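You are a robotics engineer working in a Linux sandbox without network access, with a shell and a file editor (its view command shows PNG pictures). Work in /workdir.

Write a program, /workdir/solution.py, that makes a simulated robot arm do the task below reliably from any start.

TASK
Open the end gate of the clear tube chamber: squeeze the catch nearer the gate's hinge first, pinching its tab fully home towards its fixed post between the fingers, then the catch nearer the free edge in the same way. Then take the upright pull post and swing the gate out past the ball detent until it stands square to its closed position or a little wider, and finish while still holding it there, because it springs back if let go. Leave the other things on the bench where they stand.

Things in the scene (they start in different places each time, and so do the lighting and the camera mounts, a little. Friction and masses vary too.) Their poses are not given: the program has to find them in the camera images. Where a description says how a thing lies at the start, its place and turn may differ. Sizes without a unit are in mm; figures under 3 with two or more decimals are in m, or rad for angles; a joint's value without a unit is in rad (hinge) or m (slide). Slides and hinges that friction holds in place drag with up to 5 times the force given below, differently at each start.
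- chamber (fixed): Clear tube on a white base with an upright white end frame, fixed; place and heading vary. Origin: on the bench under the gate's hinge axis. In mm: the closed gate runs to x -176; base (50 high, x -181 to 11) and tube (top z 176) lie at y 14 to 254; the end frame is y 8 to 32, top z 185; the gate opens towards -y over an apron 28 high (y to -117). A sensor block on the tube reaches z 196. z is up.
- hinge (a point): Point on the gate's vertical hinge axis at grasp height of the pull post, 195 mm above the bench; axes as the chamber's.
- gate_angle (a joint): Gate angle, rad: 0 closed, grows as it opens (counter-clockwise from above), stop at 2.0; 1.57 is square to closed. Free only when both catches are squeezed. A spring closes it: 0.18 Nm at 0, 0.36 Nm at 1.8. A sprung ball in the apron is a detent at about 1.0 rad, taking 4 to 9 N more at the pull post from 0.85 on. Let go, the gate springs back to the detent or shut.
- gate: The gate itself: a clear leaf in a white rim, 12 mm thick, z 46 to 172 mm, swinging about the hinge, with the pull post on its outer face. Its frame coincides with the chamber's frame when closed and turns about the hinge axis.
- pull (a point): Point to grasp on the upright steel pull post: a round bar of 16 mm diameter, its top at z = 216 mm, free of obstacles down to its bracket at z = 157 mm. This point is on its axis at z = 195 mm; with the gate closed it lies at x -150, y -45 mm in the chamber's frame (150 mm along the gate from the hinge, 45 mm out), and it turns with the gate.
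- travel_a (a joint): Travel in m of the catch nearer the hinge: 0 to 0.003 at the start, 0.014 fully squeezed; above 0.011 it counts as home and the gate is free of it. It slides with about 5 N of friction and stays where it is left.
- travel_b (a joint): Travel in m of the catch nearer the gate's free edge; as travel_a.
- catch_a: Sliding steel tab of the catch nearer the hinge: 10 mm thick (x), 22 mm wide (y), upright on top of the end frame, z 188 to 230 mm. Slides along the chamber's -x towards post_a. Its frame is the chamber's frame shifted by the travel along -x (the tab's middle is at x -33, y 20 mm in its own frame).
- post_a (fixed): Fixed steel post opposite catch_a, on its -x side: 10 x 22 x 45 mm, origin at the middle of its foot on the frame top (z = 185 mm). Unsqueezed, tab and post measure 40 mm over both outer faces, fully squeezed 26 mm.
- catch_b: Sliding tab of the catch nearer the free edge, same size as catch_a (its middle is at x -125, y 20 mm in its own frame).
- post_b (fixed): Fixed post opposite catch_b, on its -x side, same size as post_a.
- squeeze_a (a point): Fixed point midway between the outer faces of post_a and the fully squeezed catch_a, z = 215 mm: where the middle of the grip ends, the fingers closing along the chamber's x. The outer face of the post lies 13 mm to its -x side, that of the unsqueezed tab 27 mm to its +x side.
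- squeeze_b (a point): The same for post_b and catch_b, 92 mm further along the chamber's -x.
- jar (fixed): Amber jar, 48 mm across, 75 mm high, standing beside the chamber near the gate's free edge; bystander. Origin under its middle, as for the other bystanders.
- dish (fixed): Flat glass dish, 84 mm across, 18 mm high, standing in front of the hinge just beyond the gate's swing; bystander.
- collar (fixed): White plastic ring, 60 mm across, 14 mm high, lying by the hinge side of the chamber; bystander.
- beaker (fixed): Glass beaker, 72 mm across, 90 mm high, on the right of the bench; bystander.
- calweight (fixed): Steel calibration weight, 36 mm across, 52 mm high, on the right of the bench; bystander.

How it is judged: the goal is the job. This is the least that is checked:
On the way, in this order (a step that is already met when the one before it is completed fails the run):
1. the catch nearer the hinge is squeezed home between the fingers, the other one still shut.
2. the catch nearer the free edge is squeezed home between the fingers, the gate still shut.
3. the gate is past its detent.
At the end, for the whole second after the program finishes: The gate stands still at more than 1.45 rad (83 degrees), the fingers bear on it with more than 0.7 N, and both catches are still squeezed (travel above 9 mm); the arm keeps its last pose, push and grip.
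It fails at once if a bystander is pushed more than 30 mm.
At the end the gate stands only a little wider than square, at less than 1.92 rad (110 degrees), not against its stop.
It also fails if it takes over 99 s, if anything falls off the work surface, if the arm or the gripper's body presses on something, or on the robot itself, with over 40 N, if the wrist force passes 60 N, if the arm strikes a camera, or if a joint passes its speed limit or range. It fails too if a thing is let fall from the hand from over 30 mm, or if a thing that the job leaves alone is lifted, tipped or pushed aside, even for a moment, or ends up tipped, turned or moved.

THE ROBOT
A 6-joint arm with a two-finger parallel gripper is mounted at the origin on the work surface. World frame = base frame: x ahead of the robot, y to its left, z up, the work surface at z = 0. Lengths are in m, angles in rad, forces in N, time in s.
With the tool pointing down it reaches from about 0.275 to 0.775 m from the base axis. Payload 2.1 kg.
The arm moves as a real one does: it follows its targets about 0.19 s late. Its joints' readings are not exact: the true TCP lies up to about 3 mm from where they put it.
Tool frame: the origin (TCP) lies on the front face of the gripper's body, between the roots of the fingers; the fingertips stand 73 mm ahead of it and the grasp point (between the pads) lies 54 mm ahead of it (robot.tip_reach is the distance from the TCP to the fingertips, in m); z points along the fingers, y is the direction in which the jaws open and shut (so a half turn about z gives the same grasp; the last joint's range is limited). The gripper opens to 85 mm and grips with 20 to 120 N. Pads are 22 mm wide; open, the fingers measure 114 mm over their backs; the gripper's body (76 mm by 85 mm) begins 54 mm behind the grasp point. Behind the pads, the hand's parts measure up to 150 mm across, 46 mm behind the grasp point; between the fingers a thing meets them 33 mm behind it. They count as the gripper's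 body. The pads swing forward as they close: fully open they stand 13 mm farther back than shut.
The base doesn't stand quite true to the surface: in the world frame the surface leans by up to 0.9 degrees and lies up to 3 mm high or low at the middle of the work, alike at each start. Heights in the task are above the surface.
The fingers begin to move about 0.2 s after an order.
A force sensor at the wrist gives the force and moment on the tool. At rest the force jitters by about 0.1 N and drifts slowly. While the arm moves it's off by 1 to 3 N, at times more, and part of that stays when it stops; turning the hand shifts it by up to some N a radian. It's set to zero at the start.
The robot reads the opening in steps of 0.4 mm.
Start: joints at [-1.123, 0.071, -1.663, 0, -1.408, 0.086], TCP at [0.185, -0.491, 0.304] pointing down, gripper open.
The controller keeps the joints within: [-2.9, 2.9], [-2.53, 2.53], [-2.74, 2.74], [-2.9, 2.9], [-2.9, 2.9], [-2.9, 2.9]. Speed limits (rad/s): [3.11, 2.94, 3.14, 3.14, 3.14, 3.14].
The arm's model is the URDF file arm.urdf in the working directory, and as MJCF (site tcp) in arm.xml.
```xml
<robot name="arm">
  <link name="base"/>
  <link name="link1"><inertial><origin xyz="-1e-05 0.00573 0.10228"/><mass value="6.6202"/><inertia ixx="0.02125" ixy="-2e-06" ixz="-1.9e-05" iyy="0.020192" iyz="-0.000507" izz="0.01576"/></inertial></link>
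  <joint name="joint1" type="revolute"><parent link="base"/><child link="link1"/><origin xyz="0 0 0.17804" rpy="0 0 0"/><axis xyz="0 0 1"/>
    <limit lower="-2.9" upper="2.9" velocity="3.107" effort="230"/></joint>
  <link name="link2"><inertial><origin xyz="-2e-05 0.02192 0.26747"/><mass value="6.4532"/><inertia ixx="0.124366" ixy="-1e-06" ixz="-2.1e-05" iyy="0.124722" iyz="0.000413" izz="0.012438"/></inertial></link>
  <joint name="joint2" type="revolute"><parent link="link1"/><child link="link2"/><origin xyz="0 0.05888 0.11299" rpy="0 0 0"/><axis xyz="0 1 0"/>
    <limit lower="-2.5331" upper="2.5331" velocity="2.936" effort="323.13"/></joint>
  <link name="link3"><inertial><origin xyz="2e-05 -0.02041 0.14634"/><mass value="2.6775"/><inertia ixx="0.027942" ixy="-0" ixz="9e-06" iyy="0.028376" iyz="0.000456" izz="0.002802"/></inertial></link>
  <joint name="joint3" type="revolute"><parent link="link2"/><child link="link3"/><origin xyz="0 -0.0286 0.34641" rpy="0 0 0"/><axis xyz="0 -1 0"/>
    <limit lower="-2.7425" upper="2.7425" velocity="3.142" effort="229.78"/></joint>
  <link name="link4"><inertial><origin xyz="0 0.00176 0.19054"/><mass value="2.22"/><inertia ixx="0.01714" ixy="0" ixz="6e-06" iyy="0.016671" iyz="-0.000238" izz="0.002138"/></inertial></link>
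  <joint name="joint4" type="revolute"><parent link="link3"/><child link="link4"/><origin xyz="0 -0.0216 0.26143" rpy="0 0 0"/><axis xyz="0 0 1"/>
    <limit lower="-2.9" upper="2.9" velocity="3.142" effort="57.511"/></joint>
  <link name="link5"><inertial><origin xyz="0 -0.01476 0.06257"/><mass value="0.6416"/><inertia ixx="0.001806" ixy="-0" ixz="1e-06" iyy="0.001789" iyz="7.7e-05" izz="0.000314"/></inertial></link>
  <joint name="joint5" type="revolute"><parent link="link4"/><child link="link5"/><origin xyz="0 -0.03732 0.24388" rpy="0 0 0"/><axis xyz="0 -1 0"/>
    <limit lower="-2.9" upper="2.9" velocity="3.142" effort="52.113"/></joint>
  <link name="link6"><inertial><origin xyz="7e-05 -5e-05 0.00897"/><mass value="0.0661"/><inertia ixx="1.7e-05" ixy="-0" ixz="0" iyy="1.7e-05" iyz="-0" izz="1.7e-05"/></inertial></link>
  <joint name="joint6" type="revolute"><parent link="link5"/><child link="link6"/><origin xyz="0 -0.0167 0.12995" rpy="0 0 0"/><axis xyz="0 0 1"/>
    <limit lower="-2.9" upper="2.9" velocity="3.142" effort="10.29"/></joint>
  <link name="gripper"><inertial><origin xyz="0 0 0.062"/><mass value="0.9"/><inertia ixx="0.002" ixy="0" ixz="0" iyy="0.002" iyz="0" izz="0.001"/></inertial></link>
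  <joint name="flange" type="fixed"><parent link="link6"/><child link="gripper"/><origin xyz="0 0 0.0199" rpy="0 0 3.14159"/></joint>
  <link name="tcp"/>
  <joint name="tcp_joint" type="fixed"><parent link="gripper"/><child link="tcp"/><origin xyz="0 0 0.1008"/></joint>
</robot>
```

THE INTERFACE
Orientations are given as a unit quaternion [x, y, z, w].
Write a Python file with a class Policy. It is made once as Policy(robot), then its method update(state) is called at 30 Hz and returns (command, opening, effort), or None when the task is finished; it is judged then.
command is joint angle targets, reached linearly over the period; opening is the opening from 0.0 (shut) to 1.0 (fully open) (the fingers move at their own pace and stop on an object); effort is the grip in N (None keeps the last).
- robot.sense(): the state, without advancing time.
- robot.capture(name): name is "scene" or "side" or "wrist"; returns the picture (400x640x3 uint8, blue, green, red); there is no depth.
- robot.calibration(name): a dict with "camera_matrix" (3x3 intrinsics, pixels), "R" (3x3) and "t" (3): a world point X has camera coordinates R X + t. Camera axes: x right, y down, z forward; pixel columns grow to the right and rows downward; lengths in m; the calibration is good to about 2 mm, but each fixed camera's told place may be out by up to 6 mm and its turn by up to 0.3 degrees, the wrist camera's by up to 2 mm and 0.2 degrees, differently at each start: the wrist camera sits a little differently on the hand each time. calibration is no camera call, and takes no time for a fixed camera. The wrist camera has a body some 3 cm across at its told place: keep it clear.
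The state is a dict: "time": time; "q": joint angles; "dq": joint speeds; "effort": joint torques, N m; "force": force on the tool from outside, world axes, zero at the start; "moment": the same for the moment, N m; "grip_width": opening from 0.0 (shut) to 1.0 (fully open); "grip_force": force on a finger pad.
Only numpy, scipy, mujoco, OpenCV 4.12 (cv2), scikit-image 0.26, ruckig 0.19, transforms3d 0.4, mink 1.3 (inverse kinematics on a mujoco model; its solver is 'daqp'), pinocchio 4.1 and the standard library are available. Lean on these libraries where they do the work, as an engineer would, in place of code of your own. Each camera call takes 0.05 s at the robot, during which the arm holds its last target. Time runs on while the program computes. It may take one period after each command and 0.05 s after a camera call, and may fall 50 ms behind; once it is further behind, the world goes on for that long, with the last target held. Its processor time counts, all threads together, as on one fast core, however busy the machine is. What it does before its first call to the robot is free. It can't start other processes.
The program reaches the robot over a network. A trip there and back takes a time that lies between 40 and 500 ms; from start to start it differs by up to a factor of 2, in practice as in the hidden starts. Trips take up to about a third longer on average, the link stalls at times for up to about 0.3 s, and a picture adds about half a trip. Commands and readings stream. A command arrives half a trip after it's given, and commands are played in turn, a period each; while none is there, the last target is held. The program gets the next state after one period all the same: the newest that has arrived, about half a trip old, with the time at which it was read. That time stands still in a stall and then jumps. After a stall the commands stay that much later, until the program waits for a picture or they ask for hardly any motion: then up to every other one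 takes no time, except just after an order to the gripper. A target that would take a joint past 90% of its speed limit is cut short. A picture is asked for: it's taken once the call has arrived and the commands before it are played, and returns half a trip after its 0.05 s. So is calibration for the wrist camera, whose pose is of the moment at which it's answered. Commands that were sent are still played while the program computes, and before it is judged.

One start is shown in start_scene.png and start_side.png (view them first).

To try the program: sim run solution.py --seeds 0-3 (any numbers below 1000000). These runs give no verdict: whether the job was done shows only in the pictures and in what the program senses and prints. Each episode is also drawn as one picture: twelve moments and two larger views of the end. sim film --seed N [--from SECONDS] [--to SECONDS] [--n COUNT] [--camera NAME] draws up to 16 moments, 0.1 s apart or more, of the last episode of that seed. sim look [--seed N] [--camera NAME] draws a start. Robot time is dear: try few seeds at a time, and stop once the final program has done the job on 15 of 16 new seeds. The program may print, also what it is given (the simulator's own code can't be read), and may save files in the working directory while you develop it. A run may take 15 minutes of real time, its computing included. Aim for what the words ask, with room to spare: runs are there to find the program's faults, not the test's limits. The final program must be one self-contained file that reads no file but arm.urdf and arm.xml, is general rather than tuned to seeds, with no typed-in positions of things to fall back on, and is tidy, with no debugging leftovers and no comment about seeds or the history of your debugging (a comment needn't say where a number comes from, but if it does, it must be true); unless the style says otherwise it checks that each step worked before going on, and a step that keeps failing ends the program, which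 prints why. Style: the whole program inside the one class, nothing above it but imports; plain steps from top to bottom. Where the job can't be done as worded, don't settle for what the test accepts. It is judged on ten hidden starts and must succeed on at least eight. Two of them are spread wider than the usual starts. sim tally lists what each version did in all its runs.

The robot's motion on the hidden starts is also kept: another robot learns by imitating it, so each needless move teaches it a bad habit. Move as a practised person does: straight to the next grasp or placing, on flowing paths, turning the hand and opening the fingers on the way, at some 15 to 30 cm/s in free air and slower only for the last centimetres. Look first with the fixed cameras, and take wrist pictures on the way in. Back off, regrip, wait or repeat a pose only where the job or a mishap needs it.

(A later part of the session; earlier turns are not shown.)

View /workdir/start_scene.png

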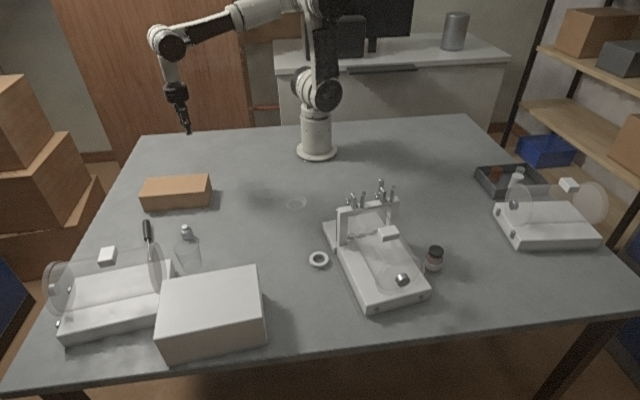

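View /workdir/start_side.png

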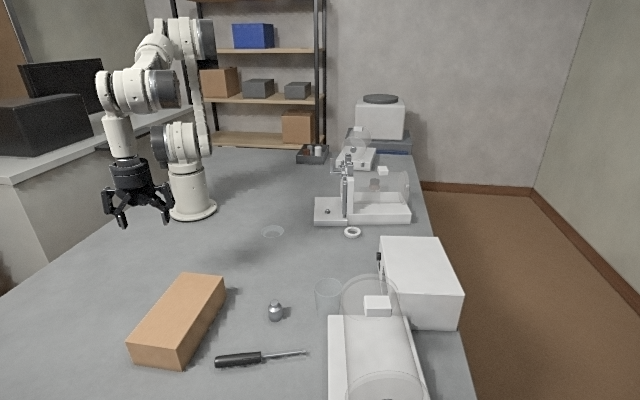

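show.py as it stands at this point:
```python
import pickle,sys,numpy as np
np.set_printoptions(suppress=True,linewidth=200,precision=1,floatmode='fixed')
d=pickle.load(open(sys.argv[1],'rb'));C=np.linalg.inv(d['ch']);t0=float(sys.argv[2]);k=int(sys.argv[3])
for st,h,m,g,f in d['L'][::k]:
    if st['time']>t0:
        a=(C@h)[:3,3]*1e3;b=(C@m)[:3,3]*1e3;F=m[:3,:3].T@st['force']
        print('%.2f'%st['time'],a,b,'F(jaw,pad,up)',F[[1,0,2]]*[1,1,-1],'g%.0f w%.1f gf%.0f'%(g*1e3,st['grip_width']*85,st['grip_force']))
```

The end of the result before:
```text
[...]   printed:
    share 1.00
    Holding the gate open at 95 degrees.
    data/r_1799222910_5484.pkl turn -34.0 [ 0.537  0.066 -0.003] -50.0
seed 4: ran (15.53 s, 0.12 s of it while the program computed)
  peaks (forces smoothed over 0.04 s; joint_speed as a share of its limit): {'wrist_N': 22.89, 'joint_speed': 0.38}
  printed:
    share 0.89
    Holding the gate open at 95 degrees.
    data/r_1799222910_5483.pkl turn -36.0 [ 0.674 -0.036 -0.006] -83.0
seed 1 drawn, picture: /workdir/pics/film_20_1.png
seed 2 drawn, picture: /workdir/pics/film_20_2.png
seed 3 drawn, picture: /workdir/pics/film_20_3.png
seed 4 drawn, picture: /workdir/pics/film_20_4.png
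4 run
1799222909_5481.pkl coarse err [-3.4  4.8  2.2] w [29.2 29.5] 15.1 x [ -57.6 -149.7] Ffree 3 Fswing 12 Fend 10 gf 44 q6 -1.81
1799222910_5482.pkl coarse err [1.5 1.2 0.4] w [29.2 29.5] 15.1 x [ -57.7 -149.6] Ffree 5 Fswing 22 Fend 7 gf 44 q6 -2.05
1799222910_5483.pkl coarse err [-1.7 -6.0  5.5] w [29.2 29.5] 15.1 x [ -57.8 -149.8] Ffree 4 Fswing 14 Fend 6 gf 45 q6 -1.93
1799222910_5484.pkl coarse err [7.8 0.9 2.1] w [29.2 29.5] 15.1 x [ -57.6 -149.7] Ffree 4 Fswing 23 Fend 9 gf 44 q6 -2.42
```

```bash
cd /workdir; python show.py data/r_1799222910_5484.pkl 3.5 2
```

View /workdir/pics/film_20_3.png

```text
3.52 [-49.2  21.9 297.2] [-42.1   0.3 309.2] F(jaw,pad,up) [-1.4 -0.4  0.4] g76 w76.0 gf0
3.59 [-49.2  21.9 297.1] [-45.6   9.5 305.8] F(jaw,pad,up) [-1.1 -0.4  0.5] g76 w76.0 gf0
3.67 [-49.2  21.9 297.1] [-47.6  15.3 302.4] F(jaw,pad,up) [-0.3 -0.3  0.2] g76 w76.0 gf0
3.73 [-49.2  21.9 297.1] [-48.4  17.8 300.4] F(jaw,pad,up) [-0.6 -0.3  0.1] g76 w76.0 gf0
3.79 [-49.2  21.9 297.1] [-48.7  19.4 299.0] F(jaw,pad,up) [-0.6 -0.2 -0.3] g76 w76.0 gf0
4.17 [-49.2  21.9 296.9] [-49.0  21.6 297.4] F(jaw,pad,up) [-0.4 -0.8 -0.2] g76 w76.0 gf0
4.25 [-49.4  21.9 296.2] [-49.1  21.7 297.3] F(jaw,pad,up) [-0.5 -0.8 -0.1] g76 w76.0 gf0
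4.31 [-49.9  21.7 294.1] [-49.1  21.8 297.2] F(jaw,pad,up) [-0.3 -0.9 -0.1] g76 w76.0 gf0
4.38 [-50.8  21.5 290.1] [-49.1  21.8 297.2] F(jaw,pad,up) [-0.4 -1.0  0.0] g76 w76.0 gf0
4.44 [-52.0  21.2 283.7] [-49.1  22.0 297.1] F(jaw,pad,up) [-0.5 -1.1 -0.0] g76 w76.0 gf0
4.52 [-53.3  20.9 275.6] [-49.1  22.3 296.8] F(jaw,pad,up) [-0.7 -0.8  0.1] g76 w76.0 gf0
4.58 [-54.5  20.6 266.4] [-49.4  22.3 295.1] F(jaw,pad,up) [-0.6 -0.7  0.6] g76 w76.0 gf0
4.64 [-55.4  20.4 256.8] [-49.9  22.0 291.5] F(jaw,pad,up) [-1.0 -0.7  0.4] g76 w76.0 gf0
4.71 [-56.1  20.2 247.1] [-51.0  21.7 286.3] F(jaw,pad,up) [-0.2 -0.2  0.2] g76 w76.0 gf0
4.78 [-56.6  20.1 237.9] [-52.4  21.3 278.8] F(jaw,pad,up) [-0.0 -1.3  0.1] g76 w76.0 gf0
4.84 [-56.8  20.0 229.7] [-53.4  21.0 272.0] F(jaw,pad,up) [-1.1 -0.6 -1.5] g76 w76.0 gf0
4.91 [-56.9  20.0 223.2] [-54.5  20.8 263.8] F(jaw,pad,up) [-1.5 -0.2 -0.7] g76 w76.0 gf0
4.97 [-57.0  20.0 219.0] [-55.3  20.6 255.0] F(jaw,pad,up) [-0.9 -1.0 -0.1] g76 w76.0 gf0
5.04 [-57.0  20.0 216.9] [-55.9  20.4 246.0] F(jaw,pad,up) [-0.3 -0.5 -0.6] g76 w76.0 gf0
5.11 [-57.0  20.0 216.1] [-56.4  20.2 237.3] F(jaw,pad,up) [ 0.8 -1.2 -0.7] g76 w76.0 gf0
5.17 [-57.0  20.0 216.0] [-56.7  20.0 230.8] F(jaw,pad,up) [ 0.0 -0.8 -0.5] g76 w76.0 gf0
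5.25 [-57.0  20.0 216.0] [-57.0  19.9 223.7] F(jaw,pad,up) [ 0.6 -1.2 -0.2] g65 w76.0 gf0
5.32 [-57.0  20.0 216.0] [-57.1  20.0 220.3] F(jaw,pad,up) [ 0.2 -0.8 -0.2] g59 w76.0 gf0
5.38 [-57.0  20.0 216.0] [-57.1  20.1 218.3] F(jaw,pad,up) [-0.1 -0.5 -0.1] g55 w76.0 gf0
5.45 [-57.0  20.0 216.0] [-57.1  20.2 217.4] F(jaw,pad,up) [-0.3 -0.7  0.0] g51 w76.0 gf0
5.51 [-57.0  20.0 216.0] [-57.1  20.3 217.0] F(jaw,pad,up) [-0.3 -0.9 -0.3] g47 w76.0 gf0
5.58 [-57.0  20.0 216.0] [-57.1  20.3 216.7] F(jaw,pad,up) [-0.3 -0.7 -0.1] g43 w68.1 gf0
5.64 [-57.0  20.0 216.0] [-57.1  20.3 216.5] F(jaw,pad,up) [-0.2 -0.8 -0.2] g39 w60.2 gf0
5.71 [-57.0  20.0 216.0] [-57.1  20.2 216.3] F(jaw,pad,up) [-0.5 -0.7  0.1] g35 w55.8 gf0
5.78 [-57.0  20.0 216.0] [-56.8  20.2 216.4] F(jaw,pad,up) [ 7.9 -1.1  5.8] g31 w51.9 gf4
5.84 [-57.0  20.0 216.0] [-55.3  20.2 216.7] F(jaw,pad,up) [12.1 -1.7 11.6] g27 w47.9 gf6
5.92 [-57.0  20.0 216.0] [-54.7  20.3 216.9] F(jaw,pad,up) [11.3 -0.8 11.3] g0 w43.6 gf6
5.98 [-57.0  20.0 216.0] [-54.6  20.3 216.9] F(jaw,pad,up) [11.4 -0.4 11.5] g0 w39.6 gf6
6.05 [-57.0  20.0 216.0] [-55.0  20.3 217.0] F(jaw,pad,up) [ 1.6 -2.4 19.5] g0 w35.7 gf11
6.12 [-57.0  20.0 216.0] [-56.7  20.3 217.3] F(jaw,pad,up) [-7.9 -2.4 22.4] g0 w32.1 gf16
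6.17 [-57.0  20.0 216.0] [-57.6  20.3 217.5] F(jaw,pad,up) [-8.9 -6.1 23.5] g0 w29.2 gf43
6.25 [-57.0  20.0 216.0] [-57.6  20.3 217.5] F(jaw,pad,up) [-8.3 -5.6 20.4] g0 w29.2 gf43
6.32 [-57.0  20.0 216.0] [-57.7  20.3 217.5] F(jaw,pad,up) [-8.4 -5.5 20.5] g76 w29.2 gf43
6.38 [-57.0  20.0 216.0] [-57.6  20.3 217.5] F(jaw,pad,up) [-8.4 -5.5 20.4] g76 w29.2 gf43
6.45 [-57.0  20.0 216.1] [-57.7  20.3 217.5] F(jaw,pad,up) [-8.4 -5.5 20.5] g76 w29.2 gf43
6.51 [-57.0  20.0 217.0] [-57.6  20.3 217.5] F(jaw,pad,up) [-8.3 -5.4 20.6] g76 w29.2 gf43
6.58 [-57.0  20.0 219.3] [-57.6  20.3 217.5] F(jaw,pad,up) [-8.3 -5.5 20.5] g76 w29.2 gf43
6.64 [-57.1  20.0 223.7] [-57.2  20.6 217.0] F(jaw,pad,up) [-0.3 -0.3  0.2] g76 w36.4 gf0
6.71 [-57.3  20.0 230.7] [-57.3  20.3 216.3] F(jaw,pad,up) [-0.6 -0.9 -0.3] g76 w46.1 gf0
6.78 [-58.1  20.0 240.0] [-57.3  20.0 216.3] F(jaw,pad,up) [-0.5 -0.4 -0.1] g76 w56.2 gf0
6.84 [-60.6  20.0 250.5] [-57.5  19.4 217.2] F(jaw,pad,up) [-0.6 -0.9 -1.2] g76 w65.6 gf0
6.92 [-67.0  20.0 260.2] [-57.4  19.4 220.9] F(jaw,pad,up) [ 0.3 -0.3 -0.5] g76 w75.3 gf0
6.97 [-77.2  20.0 266.3] [-57.4  19.5 226.1] F(jaw,pad,up) [-0.5 -0.2 -0.9] g76 w76.0 gf0
7.04 [-88.7  20.0 269.2] [-57.8  19.6 234.0] F(jaw,pad,up) [ 0.8 -1.1 -0.8] g76 w76.0 gf0
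7.12 [-100.5   20.0  270.3] [-60.1  19.9 244.4] F(jaw,pad,up) [ 0.4  0.3 -1.1] g76 w76.0 gf0
7.18 [-112.4   20.0  270.0] [-64.9  20.1 253.2] F(jaw,pad,up) [ 0.3 -1.1 -0.1] g76 w76.0 gf0
7.25 [-124.2   20.0  268.1] [-72.7  20.5 260.3] F(jaw,pad,up) [ 0.2 -0.5 -0.1] g76 w76.0 gf0
7.31 [-135.2   20.0  263.8] [-81.3  20.9 265.1] F(jaw,pad,up) [ 0.4 -1.4  0.0] g76 w76.0 gf0
7.32 [-143.8   20.0  255.8] [-82.6  21.0 265.6] F(jaw,pad,up) [-0.0 -1.3  0.5] g76 w76.0 gf0
7.44 [-148.0   20.0  245.2] [-103.8   20.9  269.1] F(jaw,pad,up) [-0.5 -0.9 -0.0] g76 w76.0 gf0
7.50 [-149.3   20.0  235.1] [-112.6   20.8  269.2] F(jaw,pad,up) [-0.4 -0.0  0.1] g76 w76.0 gf0
7.58 [-149.6   20.0  226.9] [-120.8   20.5  268.5] F(jaw,pad,up) [-0.2 -0.8 -0.0] g76 w76.0 gf0
7.64 [-149.6   20.0  221.2] [-128.1   20.5  265.6] F(jaw,pad,up) [-0.2 -1.1  0.8] g76 w76.0 gf0
7.71 [-149.6   20.0  217.9] [-135.6   20.5  260.0] F(jaw,pad,up) [-0.4 -1.2  0.3] g76 w76.0 gf0
7.78 [-149.6   20.0  216.4] [-141.7   20.4  252.2] F(jaw,pad,up) [-0.2 -2.2  0.1] g76 w76.0 gf0
7.84 [-149.6   20.0  216.0] [-145.5   20.2  243.7] F(jaw,pad,up) [-0.2 -2.3  0.1] g76 w76.0 gf0
7.91 [-149.6   20.0  216.0] [-147.6   20.0  235.5] F(jaw,pad,up) [-1.2 -1.5  0.3] g70 w76.0 gf0
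7.98 [-149.6   20.0  216.0] [-148.5   19.8  227.7] F(jaw,pad,up) [-0.7 -1.4  0.0] g59 w76.0 gf0
8.04 [-149.6   20.0  216.0] [-148.8   19.7  223.1] F(jaw,pad,up) [-0.5 -1.0 -0.4] g57 w76.0 gf0
8.10 [-149.6   20.0  216.0] [-148.9   19.7  220.1] F(jaw,pad,up) [-0.3 -0.8 -0.3] g53 w76.0 gf0
8.18 [-149.6   20.0  216.0] [-149.1   19.8  217.9] F(jaw,pad,up) [-0.1 -1.2 -0.3] g49 w76.0 gf0
8.25 [-149.6   20.0  216.0] [-149.2   20.0  217.1] F(jaw,pad,up) [-0.6 -0.9 -0.3] g45 w76.0 gf0
8.32 [-149.6   20.0  216.0] [-149.3   20.1  216.8] F(jaw,pad,up) [-0.3 -1.0 -0.1] g41 w69.2 gf0
8.38 [-149.6   20.0  216.0] [-149.4   20.1  216.6] F(jaw,pad,up) [-0.3 -1.0 -0.2] g37 w60.9 gf0
8.44 [-149.6   20.0  216.0] [-149.0   20.1  216.6] F(jaw,pad,up) [10.6 -1.5  6.5] g33 w56.2 gf5
8.52 [-149.6   20.0  216.0] [-147.6   20.1  216.9] F(jaw,pad,up) [12.2 -1.7 11.4] g29 w51.9 gf6
8.58 [-149.6   20.0  216.0] [-147.5   20.2  216.9] F(jaw,pad,up) [11.5 -1.3 11.2] g0 w47.9 gf6
8.64 [-149.6   20.0  216.0] [-147.5   20.3  217.0] F(jaw,pad,up) [11.8 -1.1 11.5] g0 w44.3 gf6
8.72 [-149.6   20.0  216.0] [-147.4   20.3  216.9] F(jaw,pad,up) [11.3 -0.9 11.2] g0 w40.0 gf6
8.78 [-149.6   20.0  216.0] [-147.4   20.3  217.0] F(jaw,pad,up) [11.3 -0.7 11.4] g0 w36.0 gf6
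8.84 [-149.6   20.0  216.0] [-148.6   20.4  217.1] F(jaw,pad,up) [-9.2 -5.4 27.1] g0 w32.4 gf16
8.92 [-149.6   20.0  216.0] [-149.7   20.4  217.4] F(jaw,pad,up) [-3.0 -6.1 20.2] g0 w29.5 gf44
8.98 [-149.6   20.0  216.0] [-149.7   20.4  217.4] F(jaw,pad,up) [-2.7 -6.0 19.7] g0 w29.5 gf44
9.04 [-149.6   20.0  216.0] [-149.7   20.4  217.4] F(jaw,pad,up) [-2.9 -6.0 19.8] g76 w29.5 gf44
9.11 [-149.6   20.0  216.0] [-149.7   20.4  217.4] F(jaw,pad,up) [-3.0 -6.0 19.8] g76 w29.5 gf44
9.18 [-149.6   19.9  216.0] [-149.7   20.4  217.4] F(jaw,pad,up) [-2.9 -6.0 19.8] g76 w29.5 gf44
9.24 [-149.7   19.1  216.1] [-149.7   20.4  217.4] F(jaw,pad,up) [-2.9 -6.1 19.7] g76 w29.5 gf44
9.31 [-149.7   16.9  216.4] [-149.7   20.4  217.4] F(jaw,pad,up) [-2.9 -6.1 19.8] g76 w29.5 gf44
9.37 [-149.7   12.6  217.0] [-149.7   20.4  217.3] F(jaw,pad,up) [-1.0 -5.1 16.5] g76 w29.9 gf28
9.44 [-149.7    6.0  217.7] [-149.6   20.3  216.6] F(jaw,pad,up) [-0.4 -0.9  0.1] g76 w40.4 gf0
9.52 [-149.8   -2.3  218.3] [-149.8   19.7  215.8] F(jaw,pad,up) [-0.2 -0.8  0.1] g76 w51.2 gf0
9.57 [-149.9  -11.8  218.5] [-149.9   18.7  215.4] F(jaw,pad,up) [-0.1 -0.6  0.2] g76 w59.8 gf0
9.64 [-149.9  -21.5  217.8] [-150.0   16.6  215.3] F(jaw,pad,up) [-0.8 -0.2 -0.1] g76 w69.2 gf0
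9.72 [-150.0  -31.0  215.7] [-150.0   12.0  215.9] F(jaw,pad,up) [-0.1 -0.6 -0.3] g76 w76.0 gf0
9.78 [-150.0  -38.7  211.4] [-149.9    6.8  216.6] F(jaw,pad,up) [-0.7 -0.3  0.2] g76 w76.0 gf0
9.83 [-150.0  -43.2  205.3] [-149.9    0.4  217.4] F(jaw,pad,up) [-0.1 -0.9 -0.0] g76 w76.0 gf0
9.91 [-150.0  -44.6  200.0] [-149.8   -8.9  218.0] F(jaw,pad,up) [-0.1 -0.3  0.8] g76 w76.0 gf0
9.97 [-150.0  -45.0  196.8] [-149.8  -17.7  217.7] F(jaw,pad,up) [ 0.1 -0.8 -0.7] g76 w76.0 gf0
10.05 [-150.0  -45.0  195.4] [-149.8  -27.5  215.7] F(jaw,pad,up) [-0.8 -0.4 -0.4] g76 w76.0 gf0
10.11 [-150.0  -45.0  195.0] [-149.8  -33.6  212.8] F(jaw,pad,up) [-1.0 -1.0 -0.1] g76 w76.0 gf0
10.18 [-150.0  -45.0  195.0] [-149.8  -38.7  208.5] F(jaw,pad,up) [-0.8 -1.7 -0.1] g71 w76.0 gf0
10.25 [-150.0  -45.0  195.0] [-149.8  -42.0  203.4] F(jaw,pad,up) [ 0.2 -1.1 -0.3] g61 w76.0 gf0
10.32 [-150.0  -45.0  195.0] [-149.9  -43.5  199.7] F(jaw,pad,up) [ 0.1 -1.7 -0.3] g51 w76.0 gf0
10.38 [-150.0  -45.0  195.0] [-149.9  -44.2  197.6] F(jaw,pad,up) [-0.8 -0.8 -0.4] g42 w76.0 gf0
10.45 [-150.0  -45.0  195.0] [-149.9  -44.5  196.5] F(jaw,pad,up) [-0.6 -1.2 -0.4] g32 w76.0 gf0
10.50 [-150.0  -45.0  195.0] [-149.9  -44.6  196.0] F(jaw,pad,up) [-0.7 -1.0  0.1] g22 w75.3 gf0
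10.58 [-150.0  -45.0  195.0] [-150.0  -44.7  195.5] F(jaw,pad,up) [-0.4 -0.7 -0.2] g20 w64.5 gf0
10.65 [-150.0  -45.0  195.0] [-150.0  -44.8  195.3] F(jaw,pad,up) [-0.6 -1.0 -0.4] g16 w54.8 gf0
10.71 [-150.0  -45.0  195.0] [-150.0  -44.9  195.1] F(jaw,pad,up) [-0.4 -0.8 -0.2] g12 w46.1 gf0
10.78 [-150.0  -45.0  195.0] [-150.0  -44.9  195.0] F(jaw,pad,up) [-0.5 -0.9 -0.3] g0 w34.6 gf0
10.84 [-150.0  -45.0  195.0] [-150.0  -44.9  195.0] F(jaw,pad,up) [-0.4 -0.8 -0.4] g0 w25.9 gf0
10.92 [-150.0  -45.0  195.0] [-150.0  -45.0  195.0] F(jaw,pad,up) [-0.4 -1.0 -0.1] g0 w20.5 gf0
10.98 [-150.0  -45.0  195.0] [-150.1  -45.0  194.9] F(jaw,pad,up) [-6.5 -3.0  3.4] g0 w16.6 gf3
11.04 [-150.0  -45.0  195.0] [-150.5  -44.9  194.9] F(jaw,pad,up) [-4.2 -2.2 12.1] g0 w15.1 gf44
11.08 [-150.0  -45.0  195.0] [-150.6  -44.9  194.9] F(jaw,pad,up) [-4.0 -1.9 11.1] g0 w15.1 gf44
11.17 [-149.9  -45.4  195.0] [-150.6  -44.9  194.9] F(jaw,pad,up) [-4.0 -1.9 11.2] g0 w15.1 gf44
11.24 [-149.4  -46.8  195.0] [-150.6  -44.9  194.9] F(jaw,pad,up) [-4.0 -2.0 11.2] g0 w15.1 gf44
11.30 [-148.4  -50.0  195.0] [-150.6  -44.9  195.0] F(jaw,pad,up) [-4.0 -2.0 11.1] g0 w15.1 gf44
11.38 [-146.5  -55.4  195.0] [-150.6  -44.9  194.9] F(jaw,pad,up) [-4.1 -2.0 11.2] g0 w15.1 gf44
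11.44 [-143.5  -62.6  195.0] [-150.6  -44.9  195.0] F(jaw,pad,up) [-3.8 -1.9  9.8] g0 w15.1 gf44
11.52 [-139.6  -70.9  195.0] [-150.5  -45.1  195.0] F(jaw,pad,up) [-4.3 -0.4  6.4] g0 w15.1 gf44
11.58 [-134.9  -79.6  195.0] [-150.2  -45.9  195.0] F(jaw,pad,up) [-6.7 -1.3  9.3] g0 w15.1 gf44
11.64 [-129.6  -88.0  195.0] [-149.6  -47.8  195.0] F(jaw,pad,up) [-6.1 -1.4 10.4] g0 w15.1 gf44
11.71 [-123.7  -96.0  195.0] [-148.4  -51.6  195.0] F(jaw,pad,up) [-8.5 -1.5 11.6] g0 w15.1 gf44
11.78 [-117.4 -103.7  195.0] [-146.0  -57.9  195.0] F(jaw,pad,up) [-9.9 -2.8 10.4] g0 w15.1 gf44
11.85 [-110.5 -110.9  195.0] [-143.0  -65.0  195.0] F(jaw,pad,up) [-10.6  -1.7   9.1] g0 w15.1 gf44
11.91 [-103.3 -117.7  195.0] [-139.7  -71.9  195.0] F(jaw,pad,up) [-10.6  -2.5  10.1] g0 w15.1 gf44
11.97 [ -95.6 -124.0  195.0] [-135.2  -80.1  195.0] F(jaw,pad,up) [-13.6  -2.5   7.9] g0 w15.1 gf44
12.04 [ -87.5 -129.9  195.0] [-130.0  -88.3  195.0] F(jaw,pad,up) [-14.2  -3.2   8.5] g0 w15.1 gf44
12.12 [ -79.1 -135.1  195.0] [-123.5  -97.2  195.0] F(jaw,pad,up) [-15.7  -2.8  10.7] g0 w15.1 gf45
12.18 [ -70.4 -139.9  195.0] [-118.0 -103.9  195.0] F(jaw,pad,up) [-16.7  -3.9  10.7] g0 w15.1 gf45
12.24 [ -61.4 -144.1  195.0] [-111.2 -111.2  195.0] F(jaw,pad,up) [-17.5  -3.7  11.7] g0 w15.1 gf45
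12.31 [ -52.1 -147.7  195.0] [-103.9 -118.0  194.9] F(jaw,pad,up) [-19.1  -3.5  11.7] g0 w15.1 gf45
12.38 [ -42.6 -150.7  195.0] [ -96.3 -124.4  194.9] F(jaw,pad,up) [-18.9  -2.8  11.3] g0 w15.1 gf45
12.44 [ -33.0 -153.1  195.0] [ -88.2 -130.3  194.9] F(jaw,pad,up) [-18.1  -4.1  10.9] g0 w15.1 gf45
12.52 [ -23.2 -154.9  195.0] [ -78.8 -136.3  194.9] F(jaw,pad,up) [-14.2  -3.5  13.5] g0 w15.1 gf45
12.57 [ -13.3 -156.0  195.0] [ -71.1 -140.5  194.9] F(jaw,pad,up) [-13.7  -2.2   8.4] g0 w15.1 gf45
12.65 [  -3.4 -156.6  195.0] [ -61.0 -145.2  194.9] F(jaw,pad,up) [-15.3   3.8  12.1] g0 w15.1 gf45
12.71 [   6.6 -156.5  195.0] [ -53.5 -148.1  194.9] F(jaw,pad,up) [-15.5   5.2   9.9] g0 w15.1 gf45
12.78 [  16.5 -155.7  195.0] [ -43.9 -151.3  194.9] F(jaw,pad,up) [-15.2   0.0   9.4] g0 w15.1 gf45
12.84 [  26.3 -154.4  195.0] [ -33.9 -153.9  194.9] F(jaw,pad,up) [-15.6  -2.3   8.5] g0 w15.1 gf45
12.90 [  35.7 -152.5  195.0] [ -25.1 -155.6  194.8] F(jaw,pad,up) [-13.2  -1.7   6.6] g0 w15.1 gf44
12.98 [  44.1 -150.3  195.0] [ -12.8 -157.1  194.8] F(jaw,pad,up) [-13.5  -1.6   7.0] g0 w15.1 gf45
13.04 [  50.6 -148.2  195.0] [  -4.1 -157.6  194.8] F(jaw,pad,up) [-14.2  -2.4   7.0] g0 w15.1 gf45
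13.12 [  54.8 -146.7  195.0] [   7.1 -157.5  194.8] F(jaw,pad,up) [-14.8  -1.9   5.6] g0 w15.1 gf44
13.18 [  57.0 -145.9  195.0] [  17.0 -156.8  194.8] F(jaw,pad,up) [-14.1  -1.3   4.7] g0 w15.1 gf44
13.24 [  57.8 -145.6  195.0] [  25.5 -155.6  194.7] F(jaw,pad,up) [-15.1  -1.3   5.6] g0 w15.1 gf44
13.31 [  57.9 -145.5  195.0] [  34.4 -153.9  194.7] F(jaw,pad,up) [-14.6  -1.3   7.1] g0 w15.1 gf44
13.38 [  57.9 -145.5  195.0] [  42.2 -152.0  194.7] F(jaw,pad,up) [-11.5  -2.0  10.4] g0 w15.1 gf44
13.45 [  57.9 -145.5  195.0] [  48.9 -150.0  194.7] F(jaw,pad,up) [-9.4 -0.2 10.0] g0 w15.1 gf45
13.51 [  57.9 -145.5  195.0] [  52.5 -148.8  194.6] F(jaw,pad,up) [-7.7  0.6  9.0] g0 w15.1 gf44
13.58 [  57.9 -145.5  195.0] [  55.2 -147.8  194.6] F(jaw,pad,up) [-8.0  1.0  7.5] g0 w15.1 gf44
13.64 [  57.9 -145.5  195.0] [  56.3 -147.4  194.6] F(jaw,pad,up) [-7.2  0.6  7.3] g0 w15.1 gf44
13.71 [  57.9 -145.5  195.0] [  57.0 -147.2  194.7] F(jaw,pad,up) [-7.3  1.0  5.9] g0 w15.1 gf44
13.78 [  57.9 -145.5  195.0] [  57.4 -147.0  194.7] F(jaw,pad,up) [-7.5  0.8  5.3] g0 w15.1 gf44
13.83 [  57.9 -145.5  195.0] [  57.5 -147.0  194.7] F(jaw,pad,up) [-7.1  0.7  4.8] g0 w15.1 gf44
```

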